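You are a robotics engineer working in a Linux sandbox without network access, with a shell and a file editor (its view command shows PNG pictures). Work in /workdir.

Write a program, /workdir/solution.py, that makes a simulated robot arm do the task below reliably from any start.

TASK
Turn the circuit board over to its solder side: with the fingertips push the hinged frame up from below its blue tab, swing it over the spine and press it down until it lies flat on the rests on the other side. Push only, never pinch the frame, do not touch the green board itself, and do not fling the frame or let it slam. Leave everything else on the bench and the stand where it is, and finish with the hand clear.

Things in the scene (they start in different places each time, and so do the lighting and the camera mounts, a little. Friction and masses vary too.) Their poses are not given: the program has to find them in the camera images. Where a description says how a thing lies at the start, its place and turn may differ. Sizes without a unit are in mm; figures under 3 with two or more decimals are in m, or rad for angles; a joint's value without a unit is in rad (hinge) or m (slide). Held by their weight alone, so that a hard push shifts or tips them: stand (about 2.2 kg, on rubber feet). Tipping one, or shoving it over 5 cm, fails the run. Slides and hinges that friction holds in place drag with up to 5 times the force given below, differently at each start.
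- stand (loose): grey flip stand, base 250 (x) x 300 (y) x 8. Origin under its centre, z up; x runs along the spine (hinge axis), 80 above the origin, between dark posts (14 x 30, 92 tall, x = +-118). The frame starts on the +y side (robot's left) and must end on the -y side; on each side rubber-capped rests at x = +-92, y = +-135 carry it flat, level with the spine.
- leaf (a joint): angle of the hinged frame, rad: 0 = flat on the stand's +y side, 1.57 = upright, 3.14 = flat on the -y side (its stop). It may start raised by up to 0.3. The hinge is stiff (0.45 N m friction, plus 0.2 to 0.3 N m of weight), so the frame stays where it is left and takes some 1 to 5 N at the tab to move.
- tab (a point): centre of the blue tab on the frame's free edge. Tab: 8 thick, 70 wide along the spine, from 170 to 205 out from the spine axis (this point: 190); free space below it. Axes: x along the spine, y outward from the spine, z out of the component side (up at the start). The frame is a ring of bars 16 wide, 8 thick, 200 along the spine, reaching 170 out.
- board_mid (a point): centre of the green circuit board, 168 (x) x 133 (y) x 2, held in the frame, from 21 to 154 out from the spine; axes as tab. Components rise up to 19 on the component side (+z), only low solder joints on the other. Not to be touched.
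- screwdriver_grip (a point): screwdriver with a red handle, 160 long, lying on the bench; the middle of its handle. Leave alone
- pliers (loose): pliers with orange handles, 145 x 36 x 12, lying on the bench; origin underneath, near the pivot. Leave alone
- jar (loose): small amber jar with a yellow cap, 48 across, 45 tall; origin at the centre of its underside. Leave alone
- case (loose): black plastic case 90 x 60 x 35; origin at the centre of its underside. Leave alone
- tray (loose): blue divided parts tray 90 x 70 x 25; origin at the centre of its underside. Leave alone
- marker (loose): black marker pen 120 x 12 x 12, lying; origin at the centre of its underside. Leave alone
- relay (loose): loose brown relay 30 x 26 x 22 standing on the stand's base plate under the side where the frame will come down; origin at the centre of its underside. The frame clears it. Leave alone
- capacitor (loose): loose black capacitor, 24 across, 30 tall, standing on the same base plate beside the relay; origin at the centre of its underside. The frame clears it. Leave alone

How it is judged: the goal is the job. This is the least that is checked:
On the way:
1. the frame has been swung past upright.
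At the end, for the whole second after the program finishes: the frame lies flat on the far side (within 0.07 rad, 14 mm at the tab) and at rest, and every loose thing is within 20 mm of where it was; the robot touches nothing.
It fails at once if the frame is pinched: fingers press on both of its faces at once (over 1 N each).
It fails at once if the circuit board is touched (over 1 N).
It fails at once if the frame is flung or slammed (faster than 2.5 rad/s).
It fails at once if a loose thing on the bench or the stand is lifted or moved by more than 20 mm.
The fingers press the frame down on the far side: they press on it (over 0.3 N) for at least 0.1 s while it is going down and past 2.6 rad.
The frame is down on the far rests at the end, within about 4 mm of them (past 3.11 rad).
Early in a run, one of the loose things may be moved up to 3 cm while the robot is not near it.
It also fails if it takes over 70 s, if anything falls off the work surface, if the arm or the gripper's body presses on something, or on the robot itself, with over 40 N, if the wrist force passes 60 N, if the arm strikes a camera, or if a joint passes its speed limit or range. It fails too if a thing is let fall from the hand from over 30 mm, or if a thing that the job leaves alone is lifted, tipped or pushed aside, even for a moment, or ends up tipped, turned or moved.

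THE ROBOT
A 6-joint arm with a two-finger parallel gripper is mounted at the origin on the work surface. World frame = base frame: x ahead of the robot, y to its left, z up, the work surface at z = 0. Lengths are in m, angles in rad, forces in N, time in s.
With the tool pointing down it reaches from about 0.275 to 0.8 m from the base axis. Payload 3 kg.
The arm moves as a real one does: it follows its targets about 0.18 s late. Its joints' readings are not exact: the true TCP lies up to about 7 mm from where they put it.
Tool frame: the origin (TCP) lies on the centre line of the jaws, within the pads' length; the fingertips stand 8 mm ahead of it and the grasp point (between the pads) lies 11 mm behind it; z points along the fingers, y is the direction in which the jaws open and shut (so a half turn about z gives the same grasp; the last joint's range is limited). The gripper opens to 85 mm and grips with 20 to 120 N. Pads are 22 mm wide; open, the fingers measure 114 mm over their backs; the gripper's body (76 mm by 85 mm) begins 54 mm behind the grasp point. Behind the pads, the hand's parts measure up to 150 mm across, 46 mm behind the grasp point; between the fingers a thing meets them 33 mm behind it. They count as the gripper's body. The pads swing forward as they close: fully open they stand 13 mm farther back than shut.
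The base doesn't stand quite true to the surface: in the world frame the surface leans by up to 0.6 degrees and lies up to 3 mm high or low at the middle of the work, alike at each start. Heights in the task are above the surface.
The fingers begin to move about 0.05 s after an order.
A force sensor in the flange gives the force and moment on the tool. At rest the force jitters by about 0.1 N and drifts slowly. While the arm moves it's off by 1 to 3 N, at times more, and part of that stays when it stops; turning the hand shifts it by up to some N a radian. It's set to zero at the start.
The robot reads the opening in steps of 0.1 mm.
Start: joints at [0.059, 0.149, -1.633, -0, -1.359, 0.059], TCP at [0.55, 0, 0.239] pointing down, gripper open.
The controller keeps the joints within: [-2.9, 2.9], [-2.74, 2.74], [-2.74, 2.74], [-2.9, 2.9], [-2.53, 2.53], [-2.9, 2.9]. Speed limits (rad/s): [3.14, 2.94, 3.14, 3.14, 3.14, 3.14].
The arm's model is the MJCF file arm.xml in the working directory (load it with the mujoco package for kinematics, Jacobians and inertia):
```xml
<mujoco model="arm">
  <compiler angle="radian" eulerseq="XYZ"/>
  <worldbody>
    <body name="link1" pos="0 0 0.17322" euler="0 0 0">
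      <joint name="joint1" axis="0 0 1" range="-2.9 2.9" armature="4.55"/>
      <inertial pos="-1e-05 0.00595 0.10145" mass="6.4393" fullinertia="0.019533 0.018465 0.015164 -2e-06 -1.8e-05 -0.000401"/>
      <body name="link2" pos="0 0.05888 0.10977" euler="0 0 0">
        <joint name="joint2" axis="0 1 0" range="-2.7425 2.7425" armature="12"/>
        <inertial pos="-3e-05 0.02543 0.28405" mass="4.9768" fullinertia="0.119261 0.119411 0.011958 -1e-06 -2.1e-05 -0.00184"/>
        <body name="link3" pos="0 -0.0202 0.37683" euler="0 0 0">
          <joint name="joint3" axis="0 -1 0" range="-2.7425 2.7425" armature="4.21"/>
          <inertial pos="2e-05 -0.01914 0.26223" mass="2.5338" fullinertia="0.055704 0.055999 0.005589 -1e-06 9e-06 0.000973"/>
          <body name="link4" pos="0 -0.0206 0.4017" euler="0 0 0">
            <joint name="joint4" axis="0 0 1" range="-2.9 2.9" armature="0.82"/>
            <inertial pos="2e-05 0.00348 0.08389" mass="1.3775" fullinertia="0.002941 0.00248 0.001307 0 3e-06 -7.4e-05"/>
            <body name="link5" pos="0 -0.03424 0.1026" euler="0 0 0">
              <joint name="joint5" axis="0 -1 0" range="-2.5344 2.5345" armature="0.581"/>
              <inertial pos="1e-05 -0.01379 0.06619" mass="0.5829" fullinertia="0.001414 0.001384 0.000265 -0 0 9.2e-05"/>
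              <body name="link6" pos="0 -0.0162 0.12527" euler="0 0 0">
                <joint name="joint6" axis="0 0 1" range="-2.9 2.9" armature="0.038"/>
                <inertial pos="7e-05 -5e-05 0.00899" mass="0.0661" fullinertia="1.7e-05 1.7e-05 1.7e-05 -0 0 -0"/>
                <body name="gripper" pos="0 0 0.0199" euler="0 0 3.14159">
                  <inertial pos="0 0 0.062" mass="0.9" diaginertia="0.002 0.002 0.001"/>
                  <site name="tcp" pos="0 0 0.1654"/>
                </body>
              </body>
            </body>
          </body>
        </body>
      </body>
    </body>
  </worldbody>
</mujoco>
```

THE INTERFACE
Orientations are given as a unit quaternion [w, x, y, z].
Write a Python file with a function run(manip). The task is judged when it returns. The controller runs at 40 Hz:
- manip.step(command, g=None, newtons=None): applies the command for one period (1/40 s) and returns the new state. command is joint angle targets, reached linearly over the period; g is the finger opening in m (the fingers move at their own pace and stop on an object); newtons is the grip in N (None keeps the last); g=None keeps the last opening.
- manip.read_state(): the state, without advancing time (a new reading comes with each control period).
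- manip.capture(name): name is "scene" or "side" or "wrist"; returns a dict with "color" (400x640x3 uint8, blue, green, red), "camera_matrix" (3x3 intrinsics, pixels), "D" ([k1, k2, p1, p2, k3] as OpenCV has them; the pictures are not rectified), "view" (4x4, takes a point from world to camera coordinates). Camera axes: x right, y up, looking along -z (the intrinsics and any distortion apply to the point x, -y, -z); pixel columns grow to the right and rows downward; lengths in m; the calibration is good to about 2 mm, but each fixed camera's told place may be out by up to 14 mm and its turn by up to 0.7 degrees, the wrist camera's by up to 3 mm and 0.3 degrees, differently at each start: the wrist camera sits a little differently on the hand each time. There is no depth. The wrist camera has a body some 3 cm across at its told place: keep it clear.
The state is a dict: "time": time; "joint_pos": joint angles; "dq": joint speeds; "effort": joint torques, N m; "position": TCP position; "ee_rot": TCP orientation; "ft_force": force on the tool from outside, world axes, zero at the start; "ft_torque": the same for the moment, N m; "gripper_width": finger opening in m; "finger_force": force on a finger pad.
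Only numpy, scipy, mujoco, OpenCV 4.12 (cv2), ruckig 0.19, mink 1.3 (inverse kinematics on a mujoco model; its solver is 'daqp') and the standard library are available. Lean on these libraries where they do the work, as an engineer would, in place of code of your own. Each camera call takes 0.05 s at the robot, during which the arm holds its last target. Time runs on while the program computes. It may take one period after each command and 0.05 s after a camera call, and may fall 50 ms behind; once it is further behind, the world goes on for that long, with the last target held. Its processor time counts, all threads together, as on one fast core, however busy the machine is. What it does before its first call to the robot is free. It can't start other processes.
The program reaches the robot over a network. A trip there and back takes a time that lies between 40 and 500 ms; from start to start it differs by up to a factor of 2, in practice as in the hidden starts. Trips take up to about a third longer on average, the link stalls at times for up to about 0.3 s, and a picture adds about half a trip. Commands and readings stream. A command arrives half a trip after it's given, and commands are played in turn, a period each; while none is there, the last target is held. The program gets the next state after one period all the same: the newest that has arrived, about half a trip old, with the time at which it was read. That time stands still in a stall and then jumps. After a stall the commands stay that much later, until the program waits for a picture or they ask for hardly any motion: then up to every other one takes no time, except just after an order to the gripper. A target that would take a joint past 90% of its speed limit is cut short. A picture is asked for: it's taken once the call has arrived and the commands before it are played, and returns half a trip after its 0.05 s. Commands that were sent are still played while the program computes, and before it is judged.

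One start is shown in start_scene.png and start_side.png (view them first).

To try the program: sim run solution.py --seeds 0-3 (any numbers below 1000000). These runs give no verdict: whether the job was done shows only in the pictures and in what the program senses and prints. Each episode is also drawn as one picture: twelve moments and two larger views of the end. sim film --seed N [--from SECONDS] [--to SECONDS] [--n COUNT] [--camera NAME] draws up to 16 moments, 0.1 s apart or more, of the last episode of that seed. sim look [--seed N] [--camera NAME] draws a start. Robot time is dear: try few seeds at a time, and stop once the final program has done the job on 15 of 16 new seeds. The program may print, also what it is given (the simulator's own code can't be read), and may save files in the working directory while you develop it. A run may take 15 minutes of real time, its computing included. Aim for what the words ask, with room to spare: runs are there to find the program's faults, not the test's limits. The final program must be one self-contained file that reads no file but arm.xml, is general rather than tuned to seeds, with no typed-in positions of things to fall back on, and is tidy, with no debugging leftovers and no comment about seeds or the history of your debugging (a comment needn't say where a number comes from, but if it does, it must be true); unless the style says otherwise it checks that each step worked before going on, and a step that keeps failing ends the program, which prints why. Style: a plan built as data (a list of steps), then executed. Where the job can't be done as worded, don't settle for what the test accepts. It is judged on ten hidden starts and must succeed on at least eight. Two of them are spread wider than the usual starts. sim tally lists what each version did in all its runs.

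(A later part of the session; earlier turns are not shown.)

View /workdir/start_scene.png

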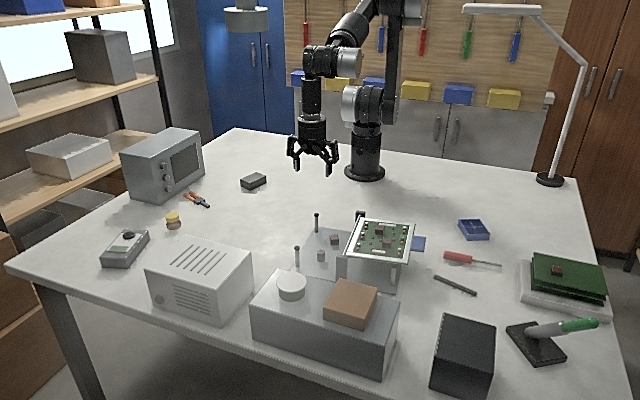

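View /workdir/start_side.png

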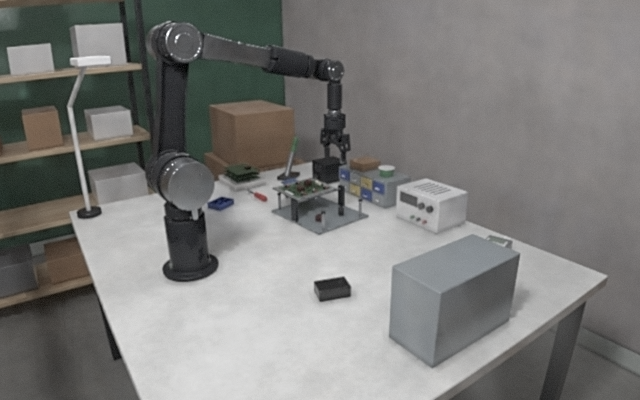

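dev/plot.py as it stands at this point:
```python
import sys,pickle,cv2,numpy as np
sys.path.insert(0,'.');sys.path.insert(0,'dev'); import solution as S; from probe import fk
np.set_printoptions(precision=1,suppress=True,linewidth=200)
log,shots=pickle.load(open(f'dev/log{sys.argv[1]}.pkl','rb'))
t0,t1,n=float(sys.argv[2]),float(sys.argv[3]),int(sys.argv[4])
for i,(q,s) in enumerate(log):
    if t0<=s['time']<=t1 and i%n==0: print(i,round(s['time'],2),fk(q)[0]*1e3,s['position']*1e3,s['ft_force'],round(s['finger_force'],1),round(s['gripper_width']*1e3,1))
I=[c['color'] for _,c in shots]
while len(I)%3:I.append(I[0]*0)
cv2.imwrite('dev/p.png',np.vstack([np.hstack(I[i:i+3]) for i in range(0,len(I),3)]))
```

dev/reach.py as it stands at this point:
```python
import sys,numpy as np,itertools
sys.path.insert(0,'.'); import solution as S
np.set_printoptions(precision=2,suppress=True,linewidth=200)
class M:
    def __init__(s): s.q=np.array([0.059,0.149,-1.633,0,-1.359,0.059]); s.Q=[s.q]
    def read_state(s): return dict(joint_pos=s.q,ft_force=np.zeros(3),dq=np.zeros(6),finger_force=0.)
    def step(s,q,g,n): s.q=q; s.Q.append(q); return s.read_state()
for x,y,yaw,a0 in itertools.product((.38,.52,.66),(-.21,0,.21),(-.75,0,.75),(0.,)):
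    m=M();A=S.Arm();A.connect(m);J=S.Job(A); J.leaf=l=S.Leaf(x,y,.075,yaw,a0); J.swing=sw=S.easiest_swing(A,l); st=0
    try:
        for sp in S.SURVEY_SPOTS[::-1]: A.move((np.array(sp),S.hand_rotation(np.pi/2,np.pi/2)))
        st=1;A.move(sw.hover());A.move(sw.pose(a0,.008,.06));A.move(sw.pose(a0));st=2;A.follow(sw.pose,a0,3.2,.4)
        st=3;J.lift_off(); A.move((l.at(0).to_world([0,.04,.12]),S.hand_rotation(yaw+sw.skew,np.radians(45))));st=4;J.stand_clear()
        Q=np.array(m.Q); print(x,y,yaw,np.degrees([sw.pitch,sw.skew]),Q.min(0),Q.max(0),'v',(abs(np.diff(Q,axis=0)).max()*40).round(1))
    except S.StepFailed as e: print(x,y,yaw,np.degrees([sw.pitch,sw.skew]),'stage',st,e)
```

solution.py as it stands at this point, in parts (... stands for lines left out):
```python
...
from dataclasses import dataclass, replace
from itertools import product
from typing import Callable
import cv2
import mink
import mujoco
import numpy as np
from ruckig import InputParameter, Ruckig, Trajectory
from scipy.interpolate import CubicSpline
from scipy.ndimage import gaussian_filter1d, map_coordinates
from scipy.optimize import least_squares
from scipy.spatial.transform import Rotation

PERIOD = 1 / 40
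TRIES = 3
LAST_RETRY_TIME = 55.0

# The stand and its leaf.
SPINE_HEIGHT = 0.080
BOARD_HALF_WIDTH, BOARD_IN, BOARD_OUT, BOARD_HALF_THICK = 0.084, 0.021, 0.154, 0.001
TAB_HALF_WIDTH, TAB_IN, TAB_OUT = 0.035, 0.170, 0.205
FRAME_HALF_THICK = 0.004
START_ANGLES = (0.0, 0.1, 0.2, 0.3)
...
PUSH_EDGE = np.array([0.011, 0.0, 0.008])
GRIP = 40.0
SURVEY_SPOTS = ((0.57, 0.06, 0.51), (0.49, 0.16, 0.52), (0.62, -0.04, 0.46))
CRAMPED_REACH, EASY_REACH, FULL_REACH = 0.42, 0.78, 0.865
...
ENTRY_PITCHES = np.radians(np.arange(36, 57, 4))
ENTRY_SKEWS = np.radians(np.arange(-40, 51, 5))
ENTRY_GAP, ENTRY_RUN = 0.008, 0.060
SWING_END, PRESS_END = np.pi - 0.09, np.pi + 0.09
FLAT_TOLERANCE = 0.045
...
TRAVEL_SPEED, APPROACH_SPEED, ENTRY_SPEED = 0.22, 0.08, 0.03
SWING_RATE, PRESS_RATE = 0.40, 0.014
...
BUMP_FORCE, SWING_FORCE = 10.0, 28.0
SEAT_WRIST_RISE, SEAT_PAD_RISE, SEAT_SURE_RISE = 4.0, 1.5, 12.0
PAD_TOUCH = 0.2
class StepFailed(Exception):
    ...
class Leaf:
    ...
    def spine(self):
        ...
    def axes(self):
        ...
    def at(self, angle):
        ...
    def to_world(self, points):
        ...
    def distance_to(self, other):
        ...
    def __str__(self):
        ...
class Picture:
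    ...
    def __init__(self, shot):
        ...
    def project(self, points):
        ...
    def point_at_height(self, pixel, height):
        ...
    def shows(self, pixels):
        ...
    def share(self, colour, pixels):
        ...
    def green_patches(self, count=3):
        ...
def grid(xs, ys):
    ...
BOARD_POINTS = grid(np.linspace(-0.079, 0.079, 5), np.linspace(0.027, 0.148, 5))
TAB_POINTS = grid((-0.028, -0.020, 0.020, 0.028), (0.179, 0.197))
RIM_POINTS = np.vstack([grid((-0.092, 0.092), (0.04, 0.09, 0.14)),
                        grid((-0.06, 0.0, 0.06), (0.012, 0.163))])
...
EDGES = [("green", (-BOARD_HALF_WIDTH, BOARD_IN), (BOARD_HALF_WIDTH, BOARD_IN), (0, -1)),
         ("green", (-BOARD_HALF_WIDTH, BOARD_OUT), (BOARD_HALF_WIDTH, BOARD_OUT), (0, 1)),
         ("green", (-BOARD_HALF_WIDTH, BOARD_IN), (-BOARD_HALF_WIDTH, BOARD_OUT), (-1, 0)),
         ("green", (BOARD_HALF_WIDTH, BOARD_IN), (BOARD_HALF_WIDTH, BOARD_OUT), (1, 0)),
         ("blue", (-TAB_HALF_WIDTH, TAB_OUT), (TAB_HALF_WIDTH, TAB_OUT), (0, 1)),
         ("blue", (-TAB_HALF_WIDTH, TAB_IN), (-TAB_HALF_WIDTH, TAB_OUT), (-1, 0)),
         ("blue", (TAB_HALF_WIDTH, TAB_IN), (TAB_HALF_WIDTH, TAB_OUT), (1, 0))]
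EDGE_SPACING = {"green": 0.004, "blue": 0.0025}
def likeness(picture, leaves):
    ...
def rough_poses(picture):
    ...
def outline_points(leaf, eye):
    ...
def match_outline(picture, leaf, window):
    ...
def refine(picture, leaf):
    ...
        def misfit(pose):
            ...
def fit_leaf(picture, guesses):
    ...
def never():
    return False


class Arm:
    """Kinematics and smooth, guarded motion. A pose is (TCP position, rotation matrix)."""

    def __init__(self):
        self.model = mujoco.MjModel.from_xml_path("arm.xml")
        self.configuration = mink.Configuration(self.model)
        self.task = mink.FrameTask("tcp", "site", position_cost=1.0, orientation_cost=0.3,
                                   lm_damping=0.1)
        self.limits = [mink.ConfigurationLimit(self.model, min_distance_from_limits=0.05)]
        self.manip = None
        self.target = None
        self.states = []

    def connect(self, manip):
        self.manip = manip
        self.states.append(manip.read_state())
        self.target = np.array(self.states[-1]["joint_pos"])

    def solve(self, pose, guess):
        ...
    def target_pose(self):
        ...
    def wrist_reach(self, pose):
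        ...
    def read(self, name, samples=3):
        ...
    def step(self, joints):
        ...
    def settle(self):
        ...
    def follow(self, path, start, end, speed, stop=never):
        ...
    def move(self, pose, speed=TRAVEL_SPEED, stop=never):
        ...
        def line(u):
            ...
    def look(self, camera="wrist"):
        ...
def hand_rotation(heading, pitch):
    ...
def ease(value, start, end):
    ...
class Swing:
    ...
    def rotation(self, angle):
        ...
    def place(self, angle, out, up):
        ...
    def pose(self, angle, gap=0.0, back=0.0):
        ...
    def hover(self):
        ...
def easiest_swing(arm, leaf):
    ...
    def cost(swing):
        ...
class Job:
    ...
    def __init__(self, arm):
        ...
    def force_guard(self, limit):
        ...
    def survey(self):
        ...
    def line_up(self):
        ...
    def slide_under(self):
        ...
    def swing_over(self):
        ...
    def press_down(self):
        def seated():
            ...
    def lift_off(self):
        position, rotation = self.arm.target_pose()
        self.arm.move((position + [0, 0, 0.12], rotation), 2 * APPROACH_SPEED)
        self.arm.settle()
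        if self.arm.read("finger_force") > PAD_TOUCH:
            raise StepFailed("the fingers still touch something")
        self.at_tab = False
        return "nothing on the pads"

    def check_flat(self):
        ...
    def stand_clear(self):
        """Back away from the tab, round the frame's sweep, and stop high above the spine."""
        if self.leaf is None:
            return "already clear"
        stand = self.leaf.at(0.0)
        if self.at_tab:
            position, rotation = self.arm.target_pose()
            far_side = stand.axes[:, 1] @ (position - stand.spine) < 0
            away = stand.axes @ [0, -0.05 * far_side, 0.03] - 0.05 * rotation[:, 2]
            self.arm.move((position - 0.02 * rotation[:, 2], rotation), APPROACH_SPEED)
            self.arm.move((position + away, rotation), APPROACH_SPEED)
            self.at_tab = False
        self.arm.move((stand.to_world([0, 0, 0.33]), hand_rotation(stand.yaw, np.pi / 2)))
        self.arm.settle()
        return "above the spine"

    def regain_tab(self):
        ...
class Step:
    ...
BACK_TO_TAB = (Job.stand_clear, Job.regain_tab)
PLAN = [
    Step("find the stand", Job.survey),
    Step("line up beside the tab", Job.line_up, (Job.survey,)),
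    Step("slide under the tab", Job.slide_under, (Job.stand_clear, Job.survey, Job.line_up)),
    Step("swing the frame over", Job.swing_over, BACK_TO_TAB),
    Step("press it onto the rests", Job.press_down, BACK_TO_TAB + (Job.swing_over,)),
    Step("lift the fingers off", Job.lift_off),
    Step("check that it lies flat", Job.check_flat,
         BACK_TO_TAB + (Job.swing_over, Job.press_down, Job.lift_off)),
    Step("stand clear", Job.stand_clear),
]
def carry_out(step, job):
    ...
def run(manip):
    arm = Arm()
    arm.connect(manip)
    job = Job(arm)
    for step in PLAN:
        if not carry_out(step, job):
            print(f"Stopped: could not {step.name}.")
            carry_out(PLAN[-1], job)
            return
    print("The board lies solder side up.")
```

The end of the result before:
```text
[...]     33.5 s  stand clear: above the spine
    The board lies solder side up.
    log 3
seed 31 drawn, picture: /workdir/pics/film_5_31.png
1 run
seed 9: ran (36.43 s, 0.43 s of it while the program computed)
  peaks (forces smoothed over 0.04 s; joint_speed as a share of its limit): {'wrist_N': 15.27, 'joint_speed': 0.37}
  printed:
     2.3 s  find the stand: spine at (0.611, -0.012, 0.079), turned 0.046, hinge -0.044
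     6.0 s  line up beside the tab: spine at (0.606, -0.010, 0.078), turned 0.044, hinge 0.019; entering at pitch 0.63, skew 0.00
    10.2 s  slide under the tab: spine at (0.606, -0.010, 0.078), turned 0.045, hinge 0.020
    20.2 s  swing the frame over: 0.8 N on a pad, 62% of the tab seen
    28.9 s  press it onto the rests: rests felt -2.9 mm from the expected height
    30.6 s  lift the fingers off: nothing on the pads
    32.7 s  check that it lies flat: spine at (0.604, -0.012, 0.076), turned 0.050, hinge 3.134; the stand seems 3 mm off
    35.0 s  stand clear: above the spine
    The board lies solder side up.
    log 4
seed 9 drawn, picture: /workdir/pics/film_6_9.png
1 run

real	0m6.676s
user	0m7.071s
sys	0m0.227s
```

```bash
cd /workdir; python dev/plot.py 2 8 30 12 | head -75; sim film --seed 15 --from 7 --to 16 --n 12 --camera wrist
```

View /workdir/pics/film_4_15.png

View /workdir/dev/p.png

```text
288 8.03 [606.1 369.1 130.3] [604.9 372.3 133. ] [ 0.8 -1.5  1.3] 0.0 0.0
300 8.32 [608.2 362.6 125.4] [606.9 371.8 132.3] [ 0.4 -1.2  1.7] 0.0 0.0
312 8.62 [610.4 355.7 120.1] [607.2 364.1 123.1] [ 0.8 -1.   1.1] 0.0 0.0
324 8.93 [612.7 348.8 114.8] [609.8 357.6 121.2] [ 0.7 -1.6  1.1] 0.0 0.0
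336 9.18 [614.9 341.8 109.5] [611.6 351.9 117.1] [ 1.1 -1.3  1.4] 0.0 0.0
348 9.52 [617.1 334.9 104.2] [614.1 344.3 111.5] [ 1.1 -1.7  1.3] 0.0 0.0
360 9.8 [619.1 328.8  99.5] [615.5 340.2 108.2] [ 1.3 -1.7  1. ] 0.0 0.0
372 10.12 [619.9 326.3  97.7] [617.8 332.8 102.7] [ 0.7 -1.3  1.7] 0.0 0.0
384 10.43 [619.9 326.3  97.6] [619.5 327.6  98.7] [ 1.2 -1.5  0.8] 0.0 0.0
396 10.94 [619.9 326.2  97.7] [619.9 326.3  97.6] [ 0.9 -1.5  1.1] 0.0 0.0
408 11.28 [619.6 325.6  99.4] [619.9 326.3  97.6] [ 0.9 -1.5  1.3] 0.0 0.0
420 11.57 [618.9 324.5 102.7] [619.7 326.   99.1] [ 1.1 -1.6  1.3] 0.0 0.0
432 11.88 [618.5 323.7 104.8] [619.1 325.3 102. ] [ 1.1 -1.6  0.6] 0.0 0.0
444 12.18 [618.5 323.6 105.1] [619.2 324.  104.2] [ 1.1 -2.   0.9] 0.0 0.0
456 12.48 [617.9 322.5 112.7] [618.7 323.5 105. ] [ 2.  -1.4 -0.4] 0.5 -0.0
468 12.78 [615.7 318.2 133.5] [617.8 322.3 112.7] [ 2.9 -1.4 -5. ] 2.0 -0.0
480 13.08 [611.9 310.8 156.6] [616.  318.  135.7] [ 0.3 -0.8 -4.3] 2.1 0.0
492 13.38 [606.9 301.  178. ] [612.4 310.5 157.5] [ 0.8 -1.2 -5. ] 2.1 0.0
504 13.67 [600.7 288.7 197.6] [607.2 301.1 177.5] [ 1.6 -0.9 -5.4] 2.1 -0.0
516 13.98 [593.6 274.5 215.2] [599.7 287.4 198.7] [ 2.7 -0.9 -5.7] 2.2 -0.0
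528 14.28 [585.7 258.7 230.7] [593.  274.3 215.1] [ 0.7 -0.6 -5.3] 2.3 0.0
540 14.57 [577.1 241.3 243.9] [585.5 258.8 230.6] [-0.8  0.1 -5.5] 2.4 0.0
552 14.88 [567.9 222.6 254.7] [576.9 241.  244.4] [-0.6  1.3 -3.1] 2.3 0.0
564 15.18 [558.2 202.8 263. ] [567.7 222.2 255.2] [ 0.3  3.7 -2.9] 2.3 0.0
576 15.46 [548.1 182.1 268.4] [558.8 204.  262.9] [ 0.3  3.3 -0.7] 2.2 0.0
588 15.78 [537.8 160.9 270.9] [548.2 182.3 268.9] [-0.4  3.5 -1.1] 2.2 0.0
600 16.07 [527.4 139.5 270.4] [537.8 161.1 271.7] [-0.5  3.4  0.4] 2.1 0.0
612 16.38 [517.  118.2 266.9] [527.  139.1 271.4] [0.2 3.  1.3] 2.0 0.0
624 16.68 [506.8  97.3 260.2] [517.  118.3 268.3] [-0.4  2.2  3.3] 2.0 0.0
636 16.98 [497.4  78.2 251.1] [507.1  97.1 261. ] [ 0.4 -0.7  6.6] 1.9 -0.0
648 17.27 [488.8  60.7 239.7] [497.6  78.  251.3] [ 0.1 -0.8  4.7] 1.9 -0.0
660 17.57 [480.8  44.6 225.9] [488.9  60.6 239.8] [ 1.1 -1.8  4.9] 1.9 -0.0
672 17.88 [473.6  30.3 210.1] [480.6  44.1 225.6] [-0.2 -1.9  5.8] 1.8 0.0
684 18.18 [467.2  17.8 192.3] [473.6  30.3 210. ] [ 0.  -2.7  4.8] 1.8 0.0
696 18.48 [461.8   7.3 172.9] [467.1  17.5 191.7] [ 0.3 -2.8  5.4] 1.7 0.0
708 18.78 [457.5  -1.1 152.3] [461.9   7.2 173.7] [-1.8 -1.5  4.5] 1.7 0.0
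720 19.07 [454.4  -7.1 130.6] [458.2  -0.8 154.8] [-0.6 -3.5  4. ] 1.7 0.0
732 19.38 [452.7 -10.5 112. ] [454.7  -7.2 131. ] [ 0.3 -4.6  4.6] 1.7 0.0
744 19.68 [452.3 -11.2 105.5] [452.8 -10.5 112. ] [ 0.5 -5.4  4.7] 1.7 -0.0
756 19.98 [452.3 -11.2 105.5] [452.4 -11.2 105.8] [ 0.4 -5.9  4.3] 1.6 -0.0
768 20.52 [452.3 -11.2 105.4] [452.4 -11.2 105.5] [ 0.6 -5.7  4.1] 1.6 0.0
780 20.8 [452.3 -11.3 104.9] [452.3 -11.2 105.4] [ 0.7 -5.3  4. ] 1.6 0.0
792 21.1 [452.3 -11.3 104.1] [452.3 -11.2 104.9] [ 0.3 -5.6  3.8] 1.6 0.0
804 21.42 [452.2 -11.4 103.3] [452.3 -11.2 104.1] [ 0.6 -5.8  4.1] 1.6 0.0
816 21.72 [452.2 -11.5 102.5] [452.2 -11.3 103.3] [ 0.7 -5.4  4.1] 1.6 0.0
828 22.02 [452.2 -11.5 101.7] [452.2 -11.4 102.5] [ 0.8 -4.2  3.9] 1.6 0.0
840 22.31 [452.1 -11.6 100.9] [452.2 -11.5 101.7] [ 0.7 -5.2  4.3] 1.6 -0.0
852 22.6 [452.1 -11.7 100.1] [452.1 -11.5 100.9] [ 0.9 -6.3  4.2] 1.6 -0.0
864 22.92 [452.1 -11.7  99.3] [452.1 -11.5 100.1] [ 0.8 -5.8  4.4] 1.6 -0.0
876 23.21 [452.  -11.8  98.5] [452.  -11.5  99.3] [ 0.8 -5.8  4.3] 1.6 -0.0
888 23.51 [452.  -11.8  97.7] [452.  -11.5  98.5] [ 0.6 -6.2  4. ] 1.7 -0.0
900 23.8 [452.  -11.9  97. ] [452.  -11.5  97.7] [ 0.7 -5.9  4.1] 1.6 -0.0
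912 24.11 [452.  -11.9  96.2] [452.  -11.5  96.9] [ 0.7 -6.   3.9] 1.7 -0.0
924 24.42 [451.9 -12.   95.4] [451.9 -11.7  96.1] [ 0.3 -1.8  3.6] 1.6 0.0
936 24.72 [451.9 -12.   94.6] [451.9 -11.8  95.3] [ 0.8 -2.7  3.4] 1.6 0.0
948 25.0 [451.9 -12.   93.8] [451.9 -11.8  94.5] [ 0.6 -3.3  3.9] 1.6 0.0
960 25.32 [451.9 -12.1  93. ] [451.9 -11.9  93.7] [ 0.5 -1.   3.5] 1.6 0.0
972 25.61 [451.9 -12.1  92.2] [451.8 -11.9  93. ] [ 0.3 -1.9  3.8] 1.6 0.0
984 25.91 [451.9 -12.1  91.4] [451.8 -11.9  92.2] [ 0.1 -2.4  3.8] 1.6 0.0
996 26.22 [451.8 -12.1  90.6] [451.8 -12.1  91.4] [-0.1 -0.   3.5] 1.6 0.0
1008 26.5 [451.8 -12.2  89.8] [451.9 -12.3  90.6] [ 0.3 -0.1  3.7] 1.6 0.0
1020 26.82 [451.8 -12.2  89. ] [451.8 -12.3  89.8] [ 0.5 -0.5  3.9] 1.6 0.0
1032 27.11 [451.8 -12.2  88.2] [451.8 -12.4  89. ] [ 0.3 -1.   4. ] 1.6 0.0
1044 27.42 [451.8 -12.2  87.4] [451.8 -12.4  88.2] [ 0.3 -1.1  3.9] 1.6 0.0
1056 27.69 [451.8 -12.2  86.6] [451.8 -12.4  87.5] [-0.1 -1.4  3.9] 1.6 0.0
1068 28.02 [451.8 -12.2  85.8] [451.8 -12.4  87. ] [-0.6 -2.   9.4] 4.3 0.0
1080 28.32 [451.8 -12.2  92.8] [451.8 -12.4  86.8] [-2.5 -2.4 17.1] 8.2 0.0
1092 28.62 [451.8 -12.2 126.1] [450.3 -12.5  87.8] [ 1.4 -2.6  0.3] 0.0 0.0
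1104 28.89 [451.8 -12.2 172.9] [450.4 -12.4 121.1] [ 0.8 -3.3 -0.3] 0.0 0.0
1116 29.21 [451.8 -12.2 201.7] [451.4 -12.4 170.3] [ 0.7 -4.4  0.3] 0.0 0.0
1128 29.51 [451.8 -12.2 205.8] [451.9 -12.4 200.3] [ 1.  -3.3  0.8] 0.0 0.0
1140 29.81 [451.9 -12.1 205.8] [451.6 -12.4 205.3] [ 0.9 -3.2  0.1] 0.0 0.0
picture: /workdir/pics/part_0_15.png
```

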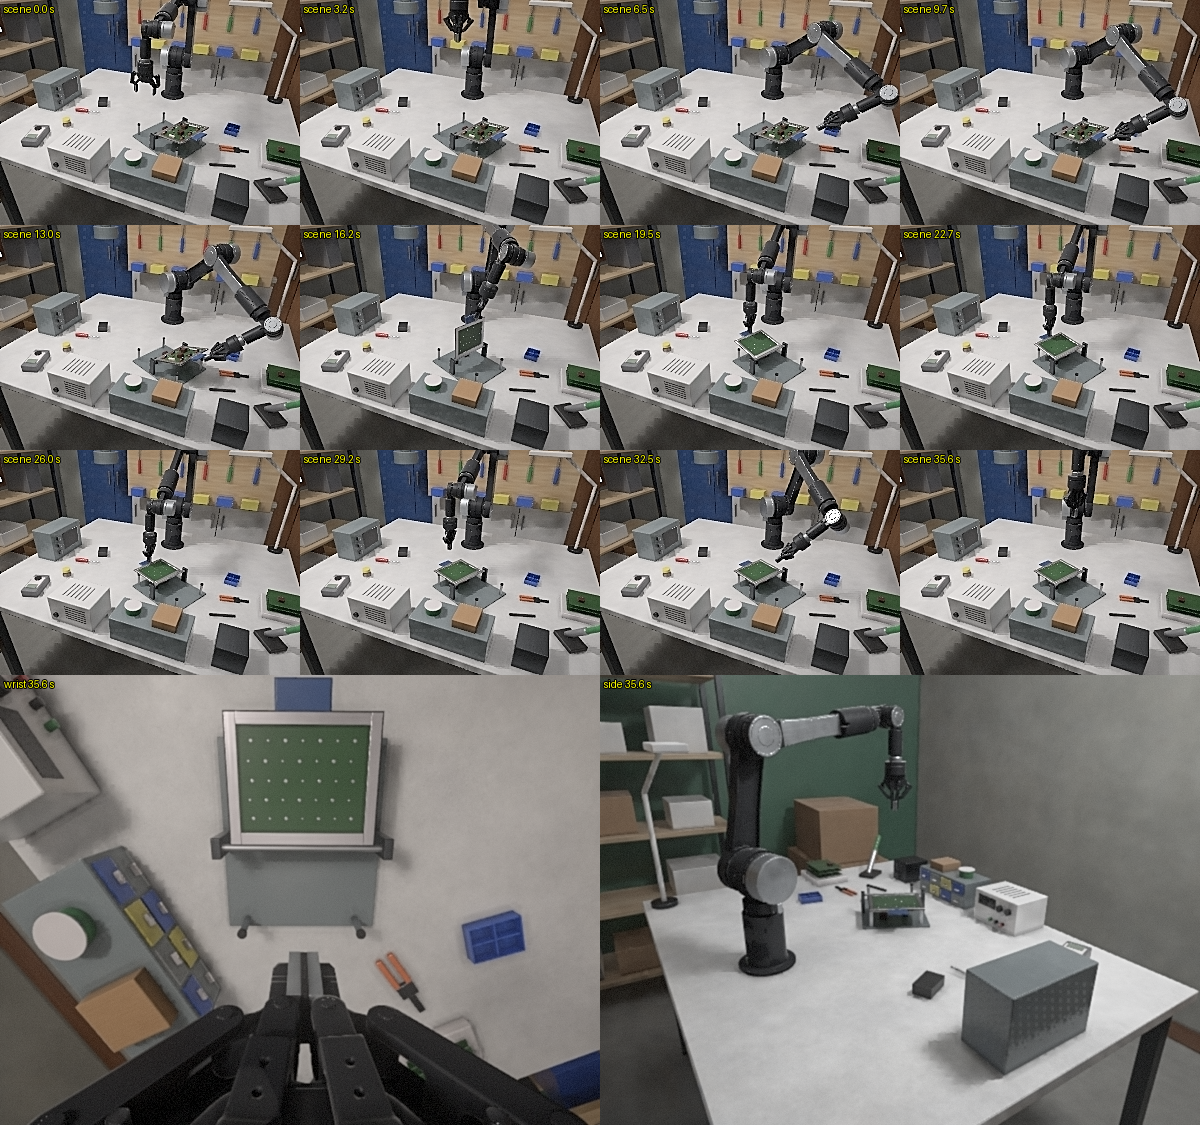

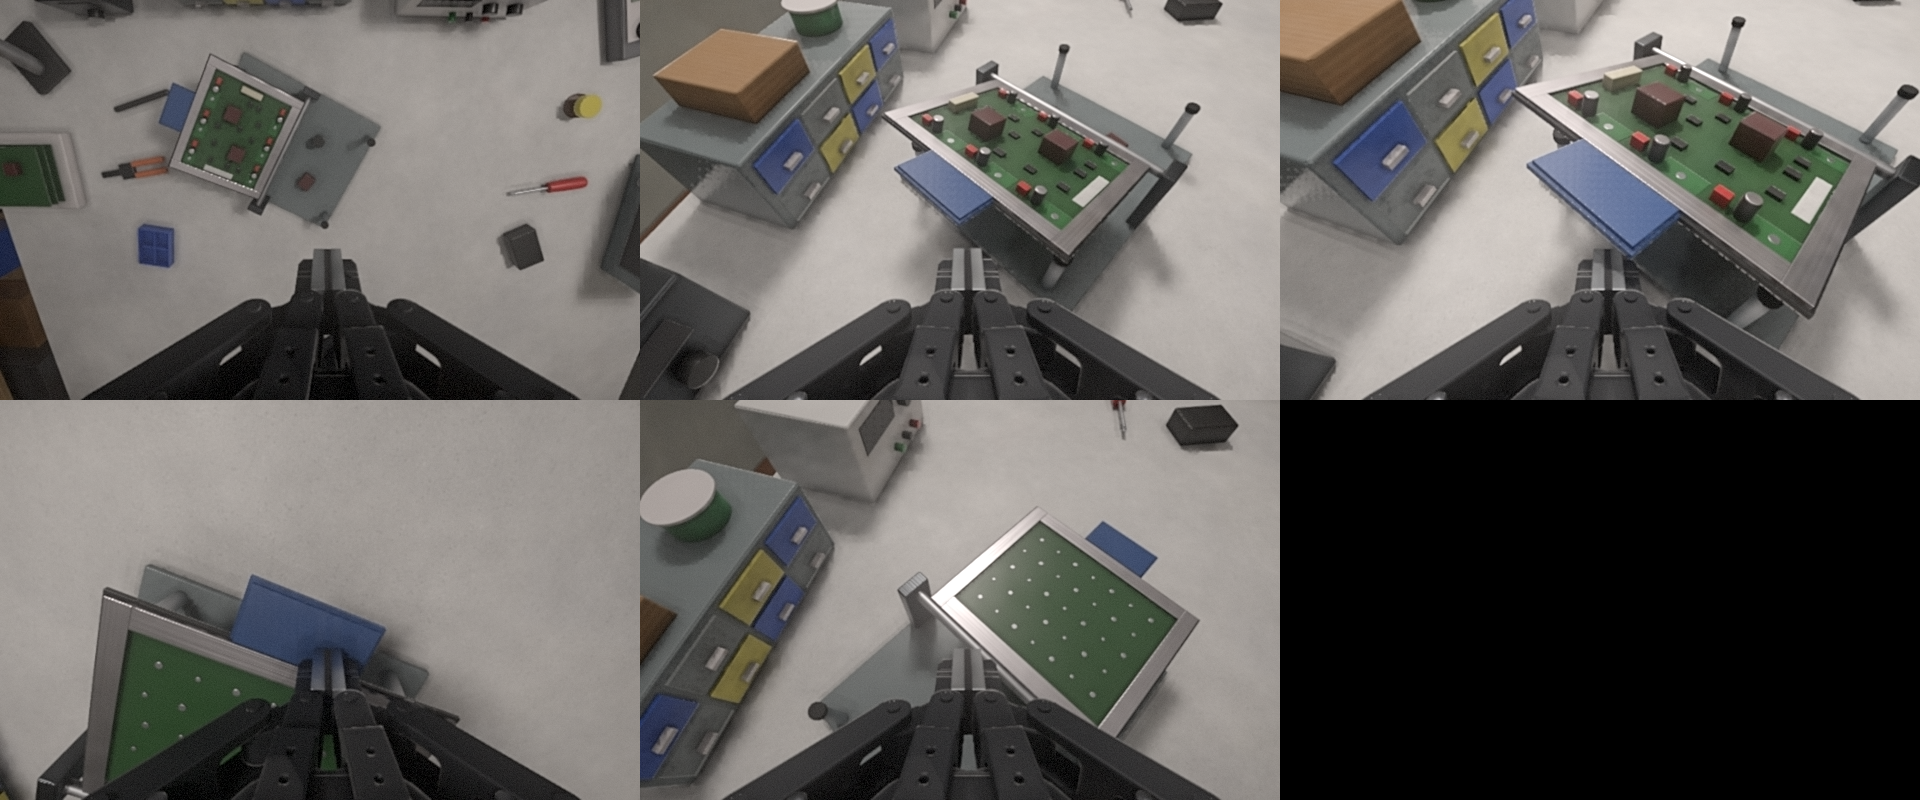

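View /workdir/pics/part_0_15.png

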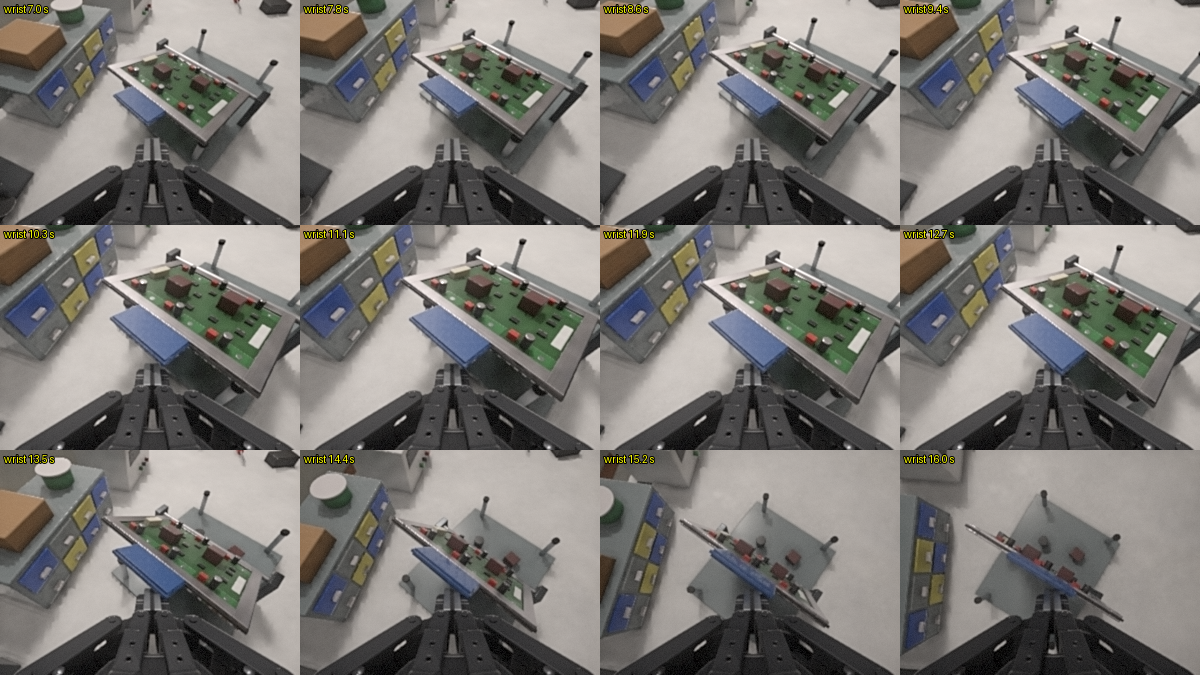

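```bash
cd /workdir; python - <<'E'
s=open('solution.py').read()
def rep(a,b):
    global s
    assert s.count(a)==1,a
    s=s.replace(a,b)
rep("LAST_RETRY_TIME = 55.0","LAST_RETRY_TIME = 38.0")
rep('''    def __init__(self):
        self.model''','''    def __init__(self, manip):
        self.model''')
rep('''        self.manip = None
        self.target = None
        self.states = []

    def connect(self, manip):
        self.manip = manip
        self.states.append(manip.read_state())
''','''        self.manip = manip
        self.states = [manip.read_state()]
''')
rep('''    arm = Arm()
    arm.connect(manip)
    job = Job(arm)
''','''    job = Job(Arm(manip))
''')
rep("position + [0, 0, 0.12], rotation), 2 * APPROACH_SPEED)","position + [0, 0, 0.07], rotation), APPROACH_SPEED)")
rep("hand_rotation(stand.yaw, np.pi / 2)","hand_rotation(0.0, np.pi / 2)")
open('solution.py','w').write(s)
E
sed -i 's/A=S.Arm();A.connect(m)/A=S.Arm(m)/' dev/reach.py; python dev/reach.py | grep stage
cat > dev/f1.txt <<'E'

_follow=Arm.follow; _n=[0]
def follow(self,path,start,end,speed,stop=never):
    if speed==SWING_RATE and end==SWING_END and not _n[0]:
        _n[0]=1; _follow(self,path,start,1.4,speed,stop); return False
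    return _follow(self,path,start,end,speed,stop)
Arm.follow=follow
E
cat > dev/f2.txt <<'E'

_follow=Arm.follow; _n=[0]
def follow(self,path,start,end,speed,stop=never):
    if speed==PRESS_RATE and not _n[0]:
        _n[0]=1; _follow(self,path,start,start+.02,speed,stop); return False
    return _follow(self,path,start,end,speed,stop)
Arm.follow=follow
E
cat > dev/f3.txt <<'E'

_slide=Job.slide_under; _n=[0]
def slide_under(self):
    r=_slide(self)
    if not _n[0]:
        _n[0]=1; raise StepFailed('injected')
    return r
PLAN[2]=replace(PLAN[2],action=slide_under)
E
for p in 1:46 2:37 3:4; do cat solution.py dev/f${p%:*}.txt dev/rec.txt > dev/try.py; sim run dev/try.py --seeds ${p#*:}; done
```

```text
0.66 0.21 -0.75 [56. 50.] stage 1 the hand cannot reach [0.74 0.39 0.16]
seed 46: ran (47.03 s, 0.35 s of it while the program computed)
  peaks (forces smoothed over 0.04 s; joint_speed as a share of its limit): {'wrist_N': 15.0, 'joint_speed': 0.37}
  printed:
     2.3 s  find the stand: spine at (0.583, -0.152, 0.070), turned -0.103, hinge 0.136
     5.8 s  line up beside the tab: spine at (0.578, -0.153, 0.079), turned -0.098, hinge 0.143; entering at pitch 0.63, skew 0.00
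    10.0 s  slide under the tab: spine at (0.577, -0.153, 0.078), turned -0.100, hinge 0.150
    swing the frame over: failed, the frame resists too much
      to try again, stand_clear: above the spine
      to try again, regain_tab: frame seen at 1.45
    30.6 s  swing the frame over: 2.2 N on a pad, 100% of the tab seen
    39.3 s  press it onto the rests: rests felt -3.0 mm from the expected height
    41.1 s  lift the fingers off: nothing on the pads
    43.2 s  check that it lies flat: spine at (0.575, -0.154, 0.076), turned -0.095, hinge 3.131; the stand seems 3 mm off
    45.6 s  stand clear: above the spine
    The board lies solder side up.
    log 5
seed 46 drawn, picture: /workdir/pics/film_7_46.png
1 run
seed 37: ran (51.58 s, 0.42 s of it while the program computed)
  peaks (forces smoothed over 0.04 s; joint_speed as a share of its limit): {'wrist_N': 12.0, 'joint_speed': 0.37}
  printed:
     2.3 s  find the stand: spine at (0.548, 0.095, 0.075), turned 0.654, hinge 0.153
     5.9 s  line up beside the tab: spine at (0.546, 0.095, 0.077), turned 0.651, hinge 0.204; entering at pitch 0.63, skew 0.00
     9.9 s  slide under the tab: spine at (0.546, 0.096, 0.076), turned 0.654, hinge 0.208
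    19.3 s  swing the frame over: 2.0 N on a pad, 88% of the tab seen
    21.8 s  press it onto the rests: rests felt +13.3 mm from the expected height
    23.5 s  lift the fingers off: nothing on the pads
    check that it lies flat: failed, the frame is not flat (spine at (0.545, 0.093, 0.074), turned 0.661, hinge 3.061)
      to try again, stand_clear: above the spine
      to try again, regain_tab: frame seen at 3.04
      to try again, swing_over: 0.0 N on a pad, 88% of the tab seen
      to try again, press_down: rests felt -1.4 mm from the expected height
      to try again, lift_off: nothing on the pads
    47.7 s  check that it lies flat: spine at (0.545, 0.093, 0.074), turned 0.661, hinge 3.139; the stand seems 4 mm off
    50.2 s  stand clear: above the spine
    The board lies solder side up.
    log 6
seed 37 drawn, picture: /workdir/pics/film_8_37.png
1 run
seed 4: ran (51.54 s, 1.07 s of it while the program computed)
  peaks (forces smoothed over 0.04 s; joint_speed as a share of its limit): {'wrist_N': 15.99, 'joint_speed': 0.37}
  printed:
     2.3 s  find the stand: spine at (0.558, -0.082, 0.063), turned -0.654, hinge 0.108
     7.4 s  line up beside the tab: spine at (0.558, -0.085, 0.075), turned -0.645, hinge 0.143; entering at pitch 0.63, skew 0.52
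    slide under the tab: failed, injected
      to try again, stand_clear: above the spine
      to try again, survey: spine at (0.560, -0.082, 0.064), turned -0.657, hinge 0.141
      to try again, line_up: spine at (0.558, -0.084, 0.076), turned -0.644, hinge 0.144; entering at pitch 0.63, skew 0.52
    27.0 s  slide under the tab: spine at (0.557, -0.084, 0.075), turned -0.651, hinge 0.147
    36.8 s  swing the frame over: 2.0 N on a pad, 88% of the tab seen
    44.0 s  press it onto the rests: rests felt +0.3 mm from the expected height
    45.8 s  lift the fingers off: nothing on the pads
    47.9 s  check that it lies flat: spine at (0.552, -0.086, 0.069), turned -0.649, hinge 3.125; the stand seems 8 mm off
    50.2 s  stand clear: above the spine
    The board lies solder side up.
    log 7
seed 4 drawn, picture: /workdir/pics/film_9_4.png
1 run
```

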